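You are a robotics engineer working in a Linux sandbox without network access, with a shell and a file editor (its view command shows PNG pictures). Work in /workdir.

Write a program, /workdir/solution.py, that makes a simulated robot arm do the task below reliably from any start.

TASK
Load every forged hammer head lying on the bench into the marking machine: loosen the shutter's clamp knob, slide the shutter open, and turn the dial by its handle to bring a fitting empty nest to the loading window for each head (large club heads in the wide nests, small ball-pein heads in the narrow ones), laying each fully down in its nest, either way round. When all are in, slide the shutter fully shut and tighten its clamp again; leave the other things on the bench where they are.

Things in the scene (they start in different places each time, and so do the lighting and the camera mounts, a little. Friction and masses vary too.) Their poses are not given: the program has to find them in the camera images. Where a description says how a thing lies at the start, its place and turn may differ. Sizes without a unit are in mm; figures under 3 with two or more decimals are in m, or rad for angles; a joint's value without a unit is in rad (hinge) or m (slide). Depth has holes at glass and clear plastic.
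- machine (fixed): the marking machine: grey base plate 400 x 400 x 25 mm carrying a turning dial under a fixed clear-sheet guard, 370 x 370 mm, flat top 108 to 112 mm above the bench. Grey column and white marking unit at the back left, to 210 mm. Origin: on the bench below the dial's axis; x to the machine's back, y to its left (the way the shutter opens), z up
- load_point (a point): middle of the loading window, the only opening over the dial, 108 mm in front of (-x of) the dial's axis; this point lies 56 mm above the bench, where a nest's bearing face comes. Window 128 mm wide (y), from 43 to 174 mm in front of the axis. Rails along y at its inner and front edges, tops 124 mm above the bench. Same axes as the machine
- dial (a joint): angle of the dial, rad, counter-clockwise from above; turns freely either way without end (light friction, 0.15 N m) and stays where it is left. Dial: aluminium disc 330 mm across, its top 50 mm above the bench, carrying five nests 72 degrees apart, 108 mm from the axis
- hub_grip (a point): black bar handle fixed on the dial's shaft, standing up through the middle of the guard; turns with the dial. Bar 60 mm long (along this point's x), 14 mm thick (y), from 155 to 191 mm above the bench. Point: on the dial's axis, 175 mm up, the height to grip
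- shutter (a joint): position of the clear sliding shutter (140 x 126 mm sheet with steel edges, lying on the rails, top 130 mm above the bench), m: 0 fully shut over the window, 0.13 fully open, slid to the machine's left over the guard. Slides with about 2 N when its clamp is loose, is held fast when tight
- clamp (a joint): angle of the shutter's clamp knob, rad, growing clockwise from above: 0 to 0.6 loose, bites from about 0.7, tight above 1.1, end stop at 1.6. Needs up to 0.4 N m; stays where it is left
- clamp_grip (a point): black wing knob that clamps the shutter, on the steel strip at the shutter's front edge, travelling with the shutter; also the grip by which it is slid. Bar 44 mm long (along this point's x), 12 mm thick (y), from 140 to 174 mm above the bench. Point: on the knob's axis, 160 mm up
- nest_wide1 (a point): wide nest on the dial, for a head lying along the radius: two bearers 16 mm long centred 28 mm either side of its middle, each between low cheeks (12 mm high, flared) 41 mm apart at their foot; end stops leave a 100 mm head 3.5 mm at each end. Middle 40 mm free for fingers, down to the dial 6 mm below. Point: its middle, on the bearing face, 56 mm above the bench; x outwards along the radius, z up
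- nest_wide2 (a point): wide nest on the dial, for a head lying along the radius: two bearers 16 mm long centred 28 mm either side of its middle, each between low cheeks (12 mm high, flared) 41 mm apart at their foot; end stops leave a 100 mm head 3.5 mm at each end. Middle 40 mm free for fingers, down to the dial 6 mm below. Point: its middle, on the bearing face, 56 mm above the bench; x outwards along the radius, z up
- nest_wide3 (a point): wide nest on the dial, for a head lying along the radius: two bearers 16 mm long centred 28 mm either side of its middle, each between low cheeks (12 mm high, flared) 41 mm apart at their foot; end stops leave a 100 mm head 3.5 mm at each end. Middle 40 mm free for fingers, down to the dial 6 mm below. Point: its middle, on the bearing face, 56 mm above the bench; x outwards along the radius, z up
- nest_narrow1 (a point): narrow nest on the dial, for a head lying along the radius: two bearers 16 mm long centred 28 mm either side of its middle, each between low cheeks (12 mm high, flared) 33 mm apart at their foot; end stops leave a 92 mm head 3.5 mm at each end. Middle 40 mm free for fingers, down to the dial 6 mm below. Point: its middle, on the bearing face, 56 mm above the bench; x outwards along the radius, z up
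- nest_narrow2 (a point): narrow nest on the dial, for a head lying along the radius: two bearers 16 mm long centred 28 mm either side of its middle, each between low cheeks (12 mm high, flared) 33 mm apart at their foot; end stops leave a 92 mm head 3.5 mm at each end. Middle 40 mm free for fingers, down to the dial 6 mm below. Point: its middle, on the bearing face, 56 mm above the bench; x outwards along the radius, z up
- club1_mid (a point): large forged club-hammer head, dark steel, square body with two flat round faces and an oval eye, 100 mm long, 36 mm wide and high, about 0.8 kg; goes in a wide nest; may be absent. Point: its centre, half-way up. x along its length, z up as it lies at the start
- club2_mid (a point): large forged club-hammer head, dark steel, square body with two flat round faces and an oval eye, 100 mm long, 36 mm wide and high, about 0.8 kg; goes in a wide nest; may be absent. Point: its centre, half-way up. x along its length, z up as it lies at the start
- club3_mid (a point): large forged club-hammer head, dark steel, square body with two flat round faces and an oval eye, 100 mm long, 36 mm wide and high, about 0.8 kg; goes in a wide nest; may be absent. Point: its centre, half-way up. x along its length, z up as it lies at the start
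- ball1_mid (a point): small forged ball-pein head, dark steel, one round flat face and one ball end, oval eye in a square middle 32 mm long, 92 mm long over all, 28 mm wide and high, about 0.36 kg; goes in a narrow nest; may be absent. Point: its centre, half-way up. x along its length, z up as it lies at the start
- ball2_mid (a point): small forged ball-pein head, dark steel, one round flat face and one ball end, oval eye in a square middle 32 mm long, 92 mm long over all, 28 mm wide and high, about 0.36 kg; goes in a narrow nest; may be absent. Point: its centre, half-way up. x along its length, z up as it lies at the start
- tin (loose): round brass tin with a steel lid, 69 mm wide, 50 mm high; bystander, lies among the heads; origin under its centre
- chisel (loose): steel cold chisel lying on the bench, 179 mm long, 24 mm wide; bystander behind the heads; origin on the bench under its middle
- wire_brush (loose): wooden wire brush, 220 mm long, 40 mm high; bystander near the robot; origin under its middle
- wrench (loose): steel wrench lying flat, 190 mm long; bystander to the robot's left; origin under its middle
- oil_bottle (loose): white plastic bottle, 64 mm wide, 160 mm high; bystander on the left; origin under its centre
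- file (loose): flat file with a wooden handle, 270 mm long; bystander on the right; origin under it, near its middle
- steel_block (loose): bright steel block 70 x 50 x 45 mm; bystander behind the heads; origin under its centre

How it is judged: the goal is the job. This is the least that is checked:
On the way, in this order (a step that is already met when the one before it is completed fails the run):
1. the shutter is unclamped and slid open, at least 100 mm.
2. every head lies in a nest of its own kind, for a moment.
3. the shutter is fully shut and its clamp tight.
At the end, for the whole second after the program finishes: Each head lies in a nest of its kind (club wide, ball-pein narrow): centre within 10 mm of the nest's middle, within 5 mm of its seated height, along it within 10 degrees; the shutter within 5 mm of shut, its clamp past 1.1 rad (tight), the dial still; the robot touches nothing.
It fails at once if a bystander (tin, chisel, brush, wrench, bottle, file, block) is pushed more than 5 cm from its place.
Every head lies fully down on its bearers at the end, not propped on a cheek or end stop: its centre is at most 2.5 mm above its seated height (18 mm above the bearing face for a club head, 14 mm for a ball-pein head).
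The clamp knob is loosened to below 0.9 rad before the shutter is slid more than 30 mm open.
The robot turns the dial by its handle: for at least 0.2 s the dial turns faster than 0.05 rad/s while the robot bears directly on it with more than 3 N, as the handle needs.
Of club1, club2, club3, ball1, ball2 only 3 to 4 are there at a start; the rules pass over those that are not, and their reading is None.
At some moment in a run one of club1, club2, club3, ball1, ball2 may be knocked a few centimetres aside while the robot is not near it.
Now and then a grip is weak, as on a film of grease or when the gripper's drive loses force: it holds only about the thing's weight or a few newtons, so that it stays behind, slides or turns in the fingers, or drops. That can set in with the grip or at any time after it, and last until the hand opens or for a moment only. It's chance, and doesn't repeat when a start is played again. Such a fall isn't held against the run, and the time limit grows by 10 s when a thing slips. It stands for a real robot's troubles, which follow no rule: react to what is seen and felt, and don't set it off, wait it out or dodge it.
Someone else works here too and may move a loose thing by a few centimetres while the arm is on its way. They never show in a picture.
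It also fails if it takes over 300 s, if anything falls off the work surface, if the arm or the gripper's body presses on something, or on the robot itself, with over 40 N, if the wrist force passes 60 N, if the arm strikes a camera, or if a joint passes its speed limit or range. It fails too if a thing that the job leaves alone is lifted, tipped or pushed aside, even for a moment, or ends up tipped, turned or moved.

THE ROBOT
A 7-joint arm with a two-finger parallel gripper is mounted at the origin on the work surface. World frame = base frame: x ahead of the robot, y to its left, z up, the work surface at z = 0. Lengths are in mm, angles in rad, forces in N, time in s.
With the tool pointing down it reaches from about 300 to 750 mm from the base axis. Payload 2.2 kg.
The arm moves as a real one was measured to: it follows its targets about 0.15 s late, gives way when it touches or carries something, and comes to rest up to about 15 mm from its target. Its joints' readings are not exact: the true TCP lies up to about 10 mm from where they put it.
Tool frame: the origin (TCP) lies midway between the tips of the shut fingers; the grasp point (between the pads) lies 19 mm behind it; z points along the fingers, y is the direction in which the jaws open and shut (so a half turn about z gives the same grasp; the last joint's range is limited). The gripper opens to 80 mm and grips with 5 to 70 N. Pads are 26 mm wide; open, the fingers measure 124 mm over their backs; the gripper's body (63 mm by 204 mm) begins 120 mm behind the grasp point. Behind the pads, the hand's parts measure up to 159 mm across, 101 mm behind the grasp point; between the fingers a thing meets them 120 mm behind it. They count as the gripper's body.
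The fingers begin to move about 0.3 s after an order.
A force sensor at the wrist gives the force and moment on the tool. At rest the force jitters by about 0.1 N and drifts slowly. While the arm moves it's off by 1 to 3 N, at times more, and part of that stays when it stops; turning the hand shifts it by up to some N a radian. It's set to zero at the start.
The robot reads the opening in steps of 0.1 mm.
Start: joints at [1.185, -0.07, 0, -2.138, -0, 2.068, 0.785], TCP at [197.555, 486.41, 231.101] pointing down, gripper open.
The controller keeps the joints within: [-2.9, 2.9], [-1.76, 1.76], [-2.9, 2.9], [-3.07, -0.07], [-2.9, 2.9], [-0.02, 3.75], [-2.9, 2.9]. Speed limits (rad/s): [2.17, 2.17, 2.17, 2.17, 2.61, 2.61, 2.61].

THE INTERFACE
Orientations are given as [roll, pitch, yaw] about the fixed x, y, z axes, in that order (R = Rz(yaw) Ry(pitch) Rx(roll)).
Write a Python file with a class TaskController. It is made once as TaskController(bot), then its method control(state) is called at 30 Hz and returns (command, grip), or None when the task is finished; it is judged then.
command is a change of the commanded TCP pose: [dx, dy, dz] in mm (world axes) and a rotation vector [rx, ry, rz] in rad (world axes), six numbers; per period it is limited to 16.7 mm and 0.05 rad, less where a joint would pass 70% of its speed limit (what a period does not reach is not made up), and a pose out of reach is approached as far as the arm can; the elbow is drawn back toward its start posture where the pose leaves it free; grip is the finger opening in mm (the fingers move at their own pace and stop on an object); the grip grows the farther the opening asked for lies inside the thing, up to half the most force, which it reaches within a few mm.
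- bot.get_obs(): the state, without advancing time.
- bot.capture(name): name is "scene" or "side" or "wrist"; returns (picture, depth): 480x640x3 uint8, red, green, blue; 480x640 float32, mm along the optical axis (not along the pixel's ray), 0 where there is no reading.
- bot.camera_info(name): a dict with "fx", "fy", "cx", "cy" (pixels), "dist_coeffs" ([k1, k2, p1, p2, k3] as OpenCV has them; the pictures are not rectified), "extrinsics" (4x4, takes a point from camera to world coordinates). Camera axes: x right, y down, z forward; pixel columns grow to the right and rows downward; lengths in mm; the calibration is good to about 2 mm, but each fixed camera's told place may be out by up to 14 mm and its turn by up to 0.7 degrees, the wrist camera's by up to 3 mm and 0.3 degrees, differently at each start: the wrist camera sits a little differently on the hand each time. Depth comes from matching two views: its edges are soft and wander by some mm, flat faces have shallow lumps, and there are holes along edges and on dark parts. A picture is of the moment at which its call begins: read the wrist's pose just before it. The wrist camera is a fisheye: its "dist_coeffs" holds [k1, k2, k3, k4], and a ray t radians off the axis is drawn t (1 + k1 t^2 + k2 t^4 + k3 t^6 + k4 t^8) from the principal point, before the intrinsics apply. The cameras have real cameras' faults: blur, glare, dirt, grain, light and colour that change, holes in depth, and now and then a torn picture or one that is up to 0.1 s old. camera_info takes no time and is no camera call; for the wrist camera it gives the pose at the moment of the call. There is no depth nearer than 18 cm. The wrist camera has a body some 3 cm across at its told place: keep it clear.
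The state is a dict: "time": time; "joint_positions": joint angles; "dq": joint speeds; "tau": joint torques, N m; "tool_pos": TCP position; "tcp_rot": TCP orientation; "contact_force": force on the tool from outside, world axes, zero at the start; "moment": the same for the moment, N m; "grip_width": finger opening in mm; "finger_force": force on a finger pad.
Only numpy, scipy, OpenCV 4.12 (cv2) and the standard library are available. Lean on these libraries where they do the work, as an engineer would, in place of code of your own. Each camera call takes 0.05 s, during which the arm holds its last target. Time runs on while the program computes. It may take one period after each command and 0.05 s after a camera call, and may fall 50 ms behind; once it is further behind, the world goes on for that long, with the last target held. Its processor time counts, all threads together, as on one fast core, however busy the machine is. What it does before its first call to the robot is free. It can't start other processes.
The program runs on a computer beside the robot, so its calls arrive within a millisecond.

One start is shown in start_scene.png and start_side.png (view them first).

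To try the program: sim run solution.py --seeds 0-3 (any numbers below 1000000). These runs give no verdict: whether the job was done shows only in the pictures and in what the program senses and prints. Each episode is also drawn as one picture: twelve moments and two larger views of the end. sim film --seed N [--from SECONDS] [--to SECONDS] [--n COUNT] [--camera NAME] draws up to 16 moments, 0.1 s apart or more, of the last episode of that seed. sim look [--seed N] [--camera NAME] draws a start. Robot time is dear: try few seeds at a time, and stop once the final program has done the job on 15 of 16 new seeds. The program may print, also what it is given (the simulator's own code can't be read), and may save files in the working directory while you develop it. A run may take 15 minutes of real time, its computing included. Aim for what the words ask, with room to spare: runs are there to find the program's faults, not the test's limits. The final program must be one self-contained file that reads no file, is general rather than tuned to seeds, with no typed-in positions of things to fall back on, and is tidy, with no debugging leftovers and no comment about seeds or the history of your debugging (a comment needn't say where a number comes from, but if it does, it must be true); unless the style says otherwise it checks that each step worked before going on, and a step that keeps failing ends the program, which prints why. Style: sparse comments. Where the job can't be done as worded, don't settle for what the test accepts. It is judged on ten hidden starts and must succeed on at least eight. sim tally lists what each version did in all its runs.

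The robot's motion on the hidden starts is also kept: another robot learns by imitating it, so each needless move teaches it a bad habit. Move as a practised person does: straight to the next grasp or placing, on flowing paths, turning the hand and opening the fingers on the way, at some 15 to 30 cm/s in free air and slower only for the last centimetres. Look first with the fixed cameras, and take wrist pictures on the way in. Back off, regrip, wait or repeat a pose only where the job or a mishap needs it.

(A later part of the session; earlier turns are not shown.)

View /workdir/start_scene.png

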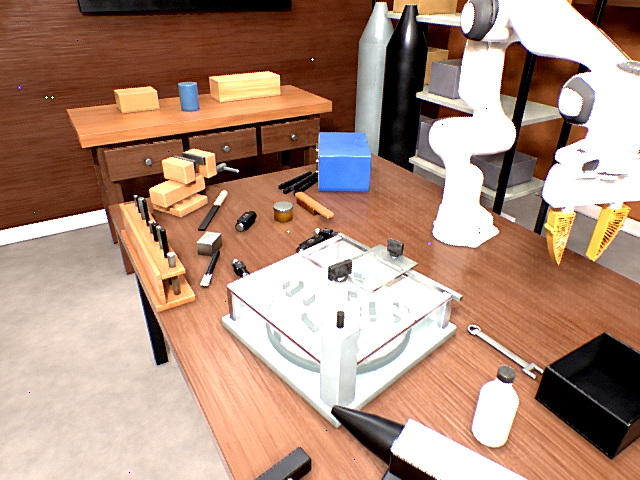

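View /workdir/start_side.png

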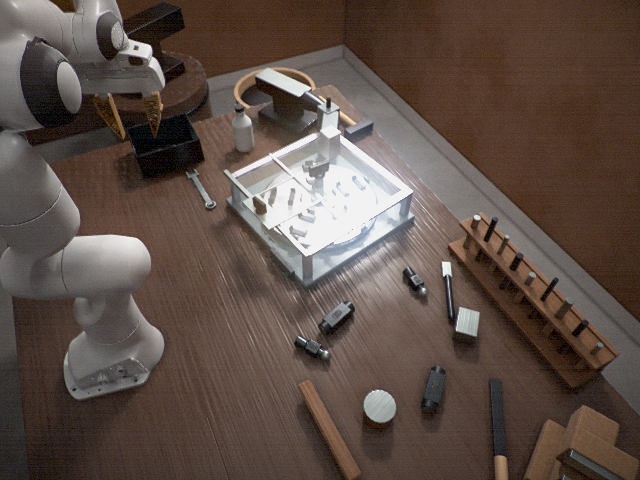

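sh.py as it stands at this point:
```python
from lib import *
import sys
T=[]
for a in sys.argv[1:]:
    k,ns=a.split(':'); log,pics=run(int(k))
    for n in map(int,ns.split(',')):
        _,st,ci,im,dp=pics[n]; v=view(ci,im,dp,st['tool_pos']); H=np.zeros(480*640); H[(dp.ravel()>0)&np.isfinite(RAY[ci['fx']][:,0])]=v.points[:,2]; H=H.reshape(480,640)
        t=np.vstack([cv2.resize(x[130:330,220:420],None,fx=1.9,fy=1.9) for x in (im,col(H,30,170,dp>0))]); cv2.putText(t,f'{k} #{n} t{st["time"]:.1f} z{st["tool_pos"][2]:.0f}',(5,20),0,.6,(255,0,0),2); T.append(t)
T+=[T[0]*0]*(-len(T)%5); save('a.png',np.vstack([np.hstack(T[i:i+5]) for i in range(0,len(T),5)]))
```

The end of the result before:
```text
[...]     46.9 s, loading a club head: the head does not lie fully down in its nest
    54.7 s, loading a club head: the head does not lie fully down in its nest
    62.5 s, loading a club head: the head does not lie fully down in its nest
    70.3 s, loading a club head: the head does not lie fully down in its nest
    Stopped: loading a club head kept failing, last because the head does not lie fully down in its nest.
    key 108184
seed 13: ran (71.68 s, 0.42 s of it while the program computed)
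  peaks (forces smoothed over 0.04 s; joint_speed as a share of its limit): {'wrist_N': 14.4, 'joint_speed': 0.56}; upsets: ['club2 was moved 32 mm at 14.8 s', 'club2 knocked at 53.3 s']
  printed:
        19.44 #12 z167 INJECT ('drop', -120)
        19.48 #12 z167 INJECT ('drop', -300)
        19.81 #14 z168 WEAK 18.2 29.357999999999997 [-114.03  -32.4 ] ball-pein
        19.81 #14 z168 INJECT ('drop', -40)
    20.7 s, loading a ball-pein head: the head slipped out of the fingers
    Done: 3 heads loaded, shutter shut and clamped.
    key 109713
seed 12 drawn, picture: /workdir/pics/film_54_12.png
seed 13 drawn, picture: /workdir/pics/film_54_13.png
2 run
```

```bash
cd /workdir; awk '$1>29 && $1<56' d/r_108184.txt; python3 sh.py 12:22,26,28,29,31,33,37,38,40,42
```

View /workdir/pics/a.png

```text
 29.17 #20 z91 !! loading a club head the head slipped out of the fingers
 29.17 #20 z91 release 27.342 [ 0.28  1.4  13.37 -0.  ] [-1.51  0.02  7.1 ]
 30.73 #21 z205 find_stray ([487.1, 201.21, 3.13], 64.3)
 31.68 #22 z210 fit_dial ([584.833, 220.174, 4.484], 37)
 31.68 #22 z210 find_stray ([486.2, 200.44, -3.13], 64.6)
 31.68 #22 z210 plan_grasp [ 6.  54.6]
 34.60 #22 z69 closed True 40.446000000000005 35.0 [ 0.48  0.78 -1.22  0.  ] [-1.07  0.67  2.13] -0.4
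 34.60 #22 z69 INJECT ('off', 6)
 34.60 #22 z69 place 4 [5.5 4.8]
 35.17 #23 z96 fit_dial ([583.607, 221.378, 4.499], 37)
 35.25 #24 z101 fit_dial ([583.545, 221.409, 4.502], 37)
 35.33 #25 z102 fit_dial ([583.436, 221.26, 4.501], 1)
 35.42 #26 z102 fit_dial ([583.517, 221.635, 4.5], 1)
 36.87 #26 z69 release 40.32 [1.22 0.79 9.49 0.  ] [-1.09 -0.76  5.85]
 37.93 #27 z150 seating [7.06 8.98]
 38.32 #28 z210 seating [6.94 8.64]
 38.70 #29 z211 seating [7.15 9.18]
 39.08 #29 z211 !! loading a club head the head does not lie fully down in its nest
 39.08 #29 z211 release 70.056 [-0.29  0.15 -0.76  0.  ] [-0.21  0.26  0.27]
 39.25 #30 z211 find_stray ([473.52, 209.13, -3.08], 63.9)
 40.20 #31 z212 fit_dial ([585.218, 219.505, 4.468], 37)
 40.20 #31 z212 find_stray ([473.25, 208.9, -3.04], 63.7)
 40.20 #31 z212 plan_grasp [ 6.  51.3]
 42.62 #31 z72 closed True 51.282000000000004 0.0 [-0.19  0.33  2.63  0.  ] [-0.15  0.33 -0.04] -0.4
 42.62 #31 z72 place 4 [0.2 8.6]
 43.18 #32 z93 fit_dial ([584.448, 221.439, 4.477], 37)
 43.27 #33 z99 fit_dial ([583.804, 221.554, 4.482], 37)
 43.35 #34 z102 fit_dial ([583.724, 221.527, 4.483], 1)
 43.43 #35 z102 fit_dial ([583.74, 221.389, 4.483], 1)
 44.72 #35 z76 release 33.516 [0. 0. 0. 0.] [-1.54 -0.96  7.83]
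 45.72 #36 z154 seating [3.04 4.79]
 46.10 #37 z210 seating [3.16 4.77]
 46.48 #38 z211 seating [3.65 6.74]
 46.87 #38 z211 !! loading a club head the head does not lie fully down in its nest
 46.87 #38 z211 release 70.056 [-0.14  0.02 -0.56 -0.  ] [-0.25  0.33  0.43]
 47.03 #39 z212 find_stray ([475.99, 208.34, -3.09], 60.6)
 47.95 #40 z212 fit_dial ([584.759, 220.085, 4.472], 37)
 47.95 #40 z212 find_stray ([474.58, 208.29, -3.05], 60.7)
 47.95 #40 z212 plan_grasp [ 6. 48.]
 50.43 #40 z68 closed True 48.006 0.0 [-0.28  0.53  1.53  0.  ] [ 0.15  0.44 -0.02] -0.4
 50.43 #40 z68 place 4 [0.2 7.5]
 51.00 #41 z92 fit_dial ([584.58, 221.375, 4.474], 37)
 51.08 #42 z99 fit_dial ([583.779, 221.543, 4.484], 37)
 51.17 #43 z103 fit_dial ([583.616, 221.918, 4.484], 1)
 51.25 #44 z103 fit_dial ([583.884, 221.855, 4.482], 1)
 52.53 #44 z75 release 33.516 [0. 0. 0. 0.] [-3.87 -1.21  7.49]
 53.53 #45 z154 seating [3.06 4.69]
 53.92 #46 z211 seating [3.43 5.47]
 54.30 #47 z211 seating [3.63 6.7 ]
 54.68 #47 z212 !! loading a club head the head does not lie fully down in its nest
 54.68 #47 z212 release 70.056 [-0.06 -0.11 -0.29 -0.  ] [-0.31  0.21  0.17]
 54.85 #48 z212 find_stray ([473.1, 210.41, -3.09], 60.9)
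 55.80 #49 z212 fit_dial ([584.942, 219.352, 4.466], 37)
 55.80 #49 z212 find_stray ([472.12, 210.22, -3.06], 60.9)
 55.80 #49 z212 plan_grasp [ 6.  45.8]
```

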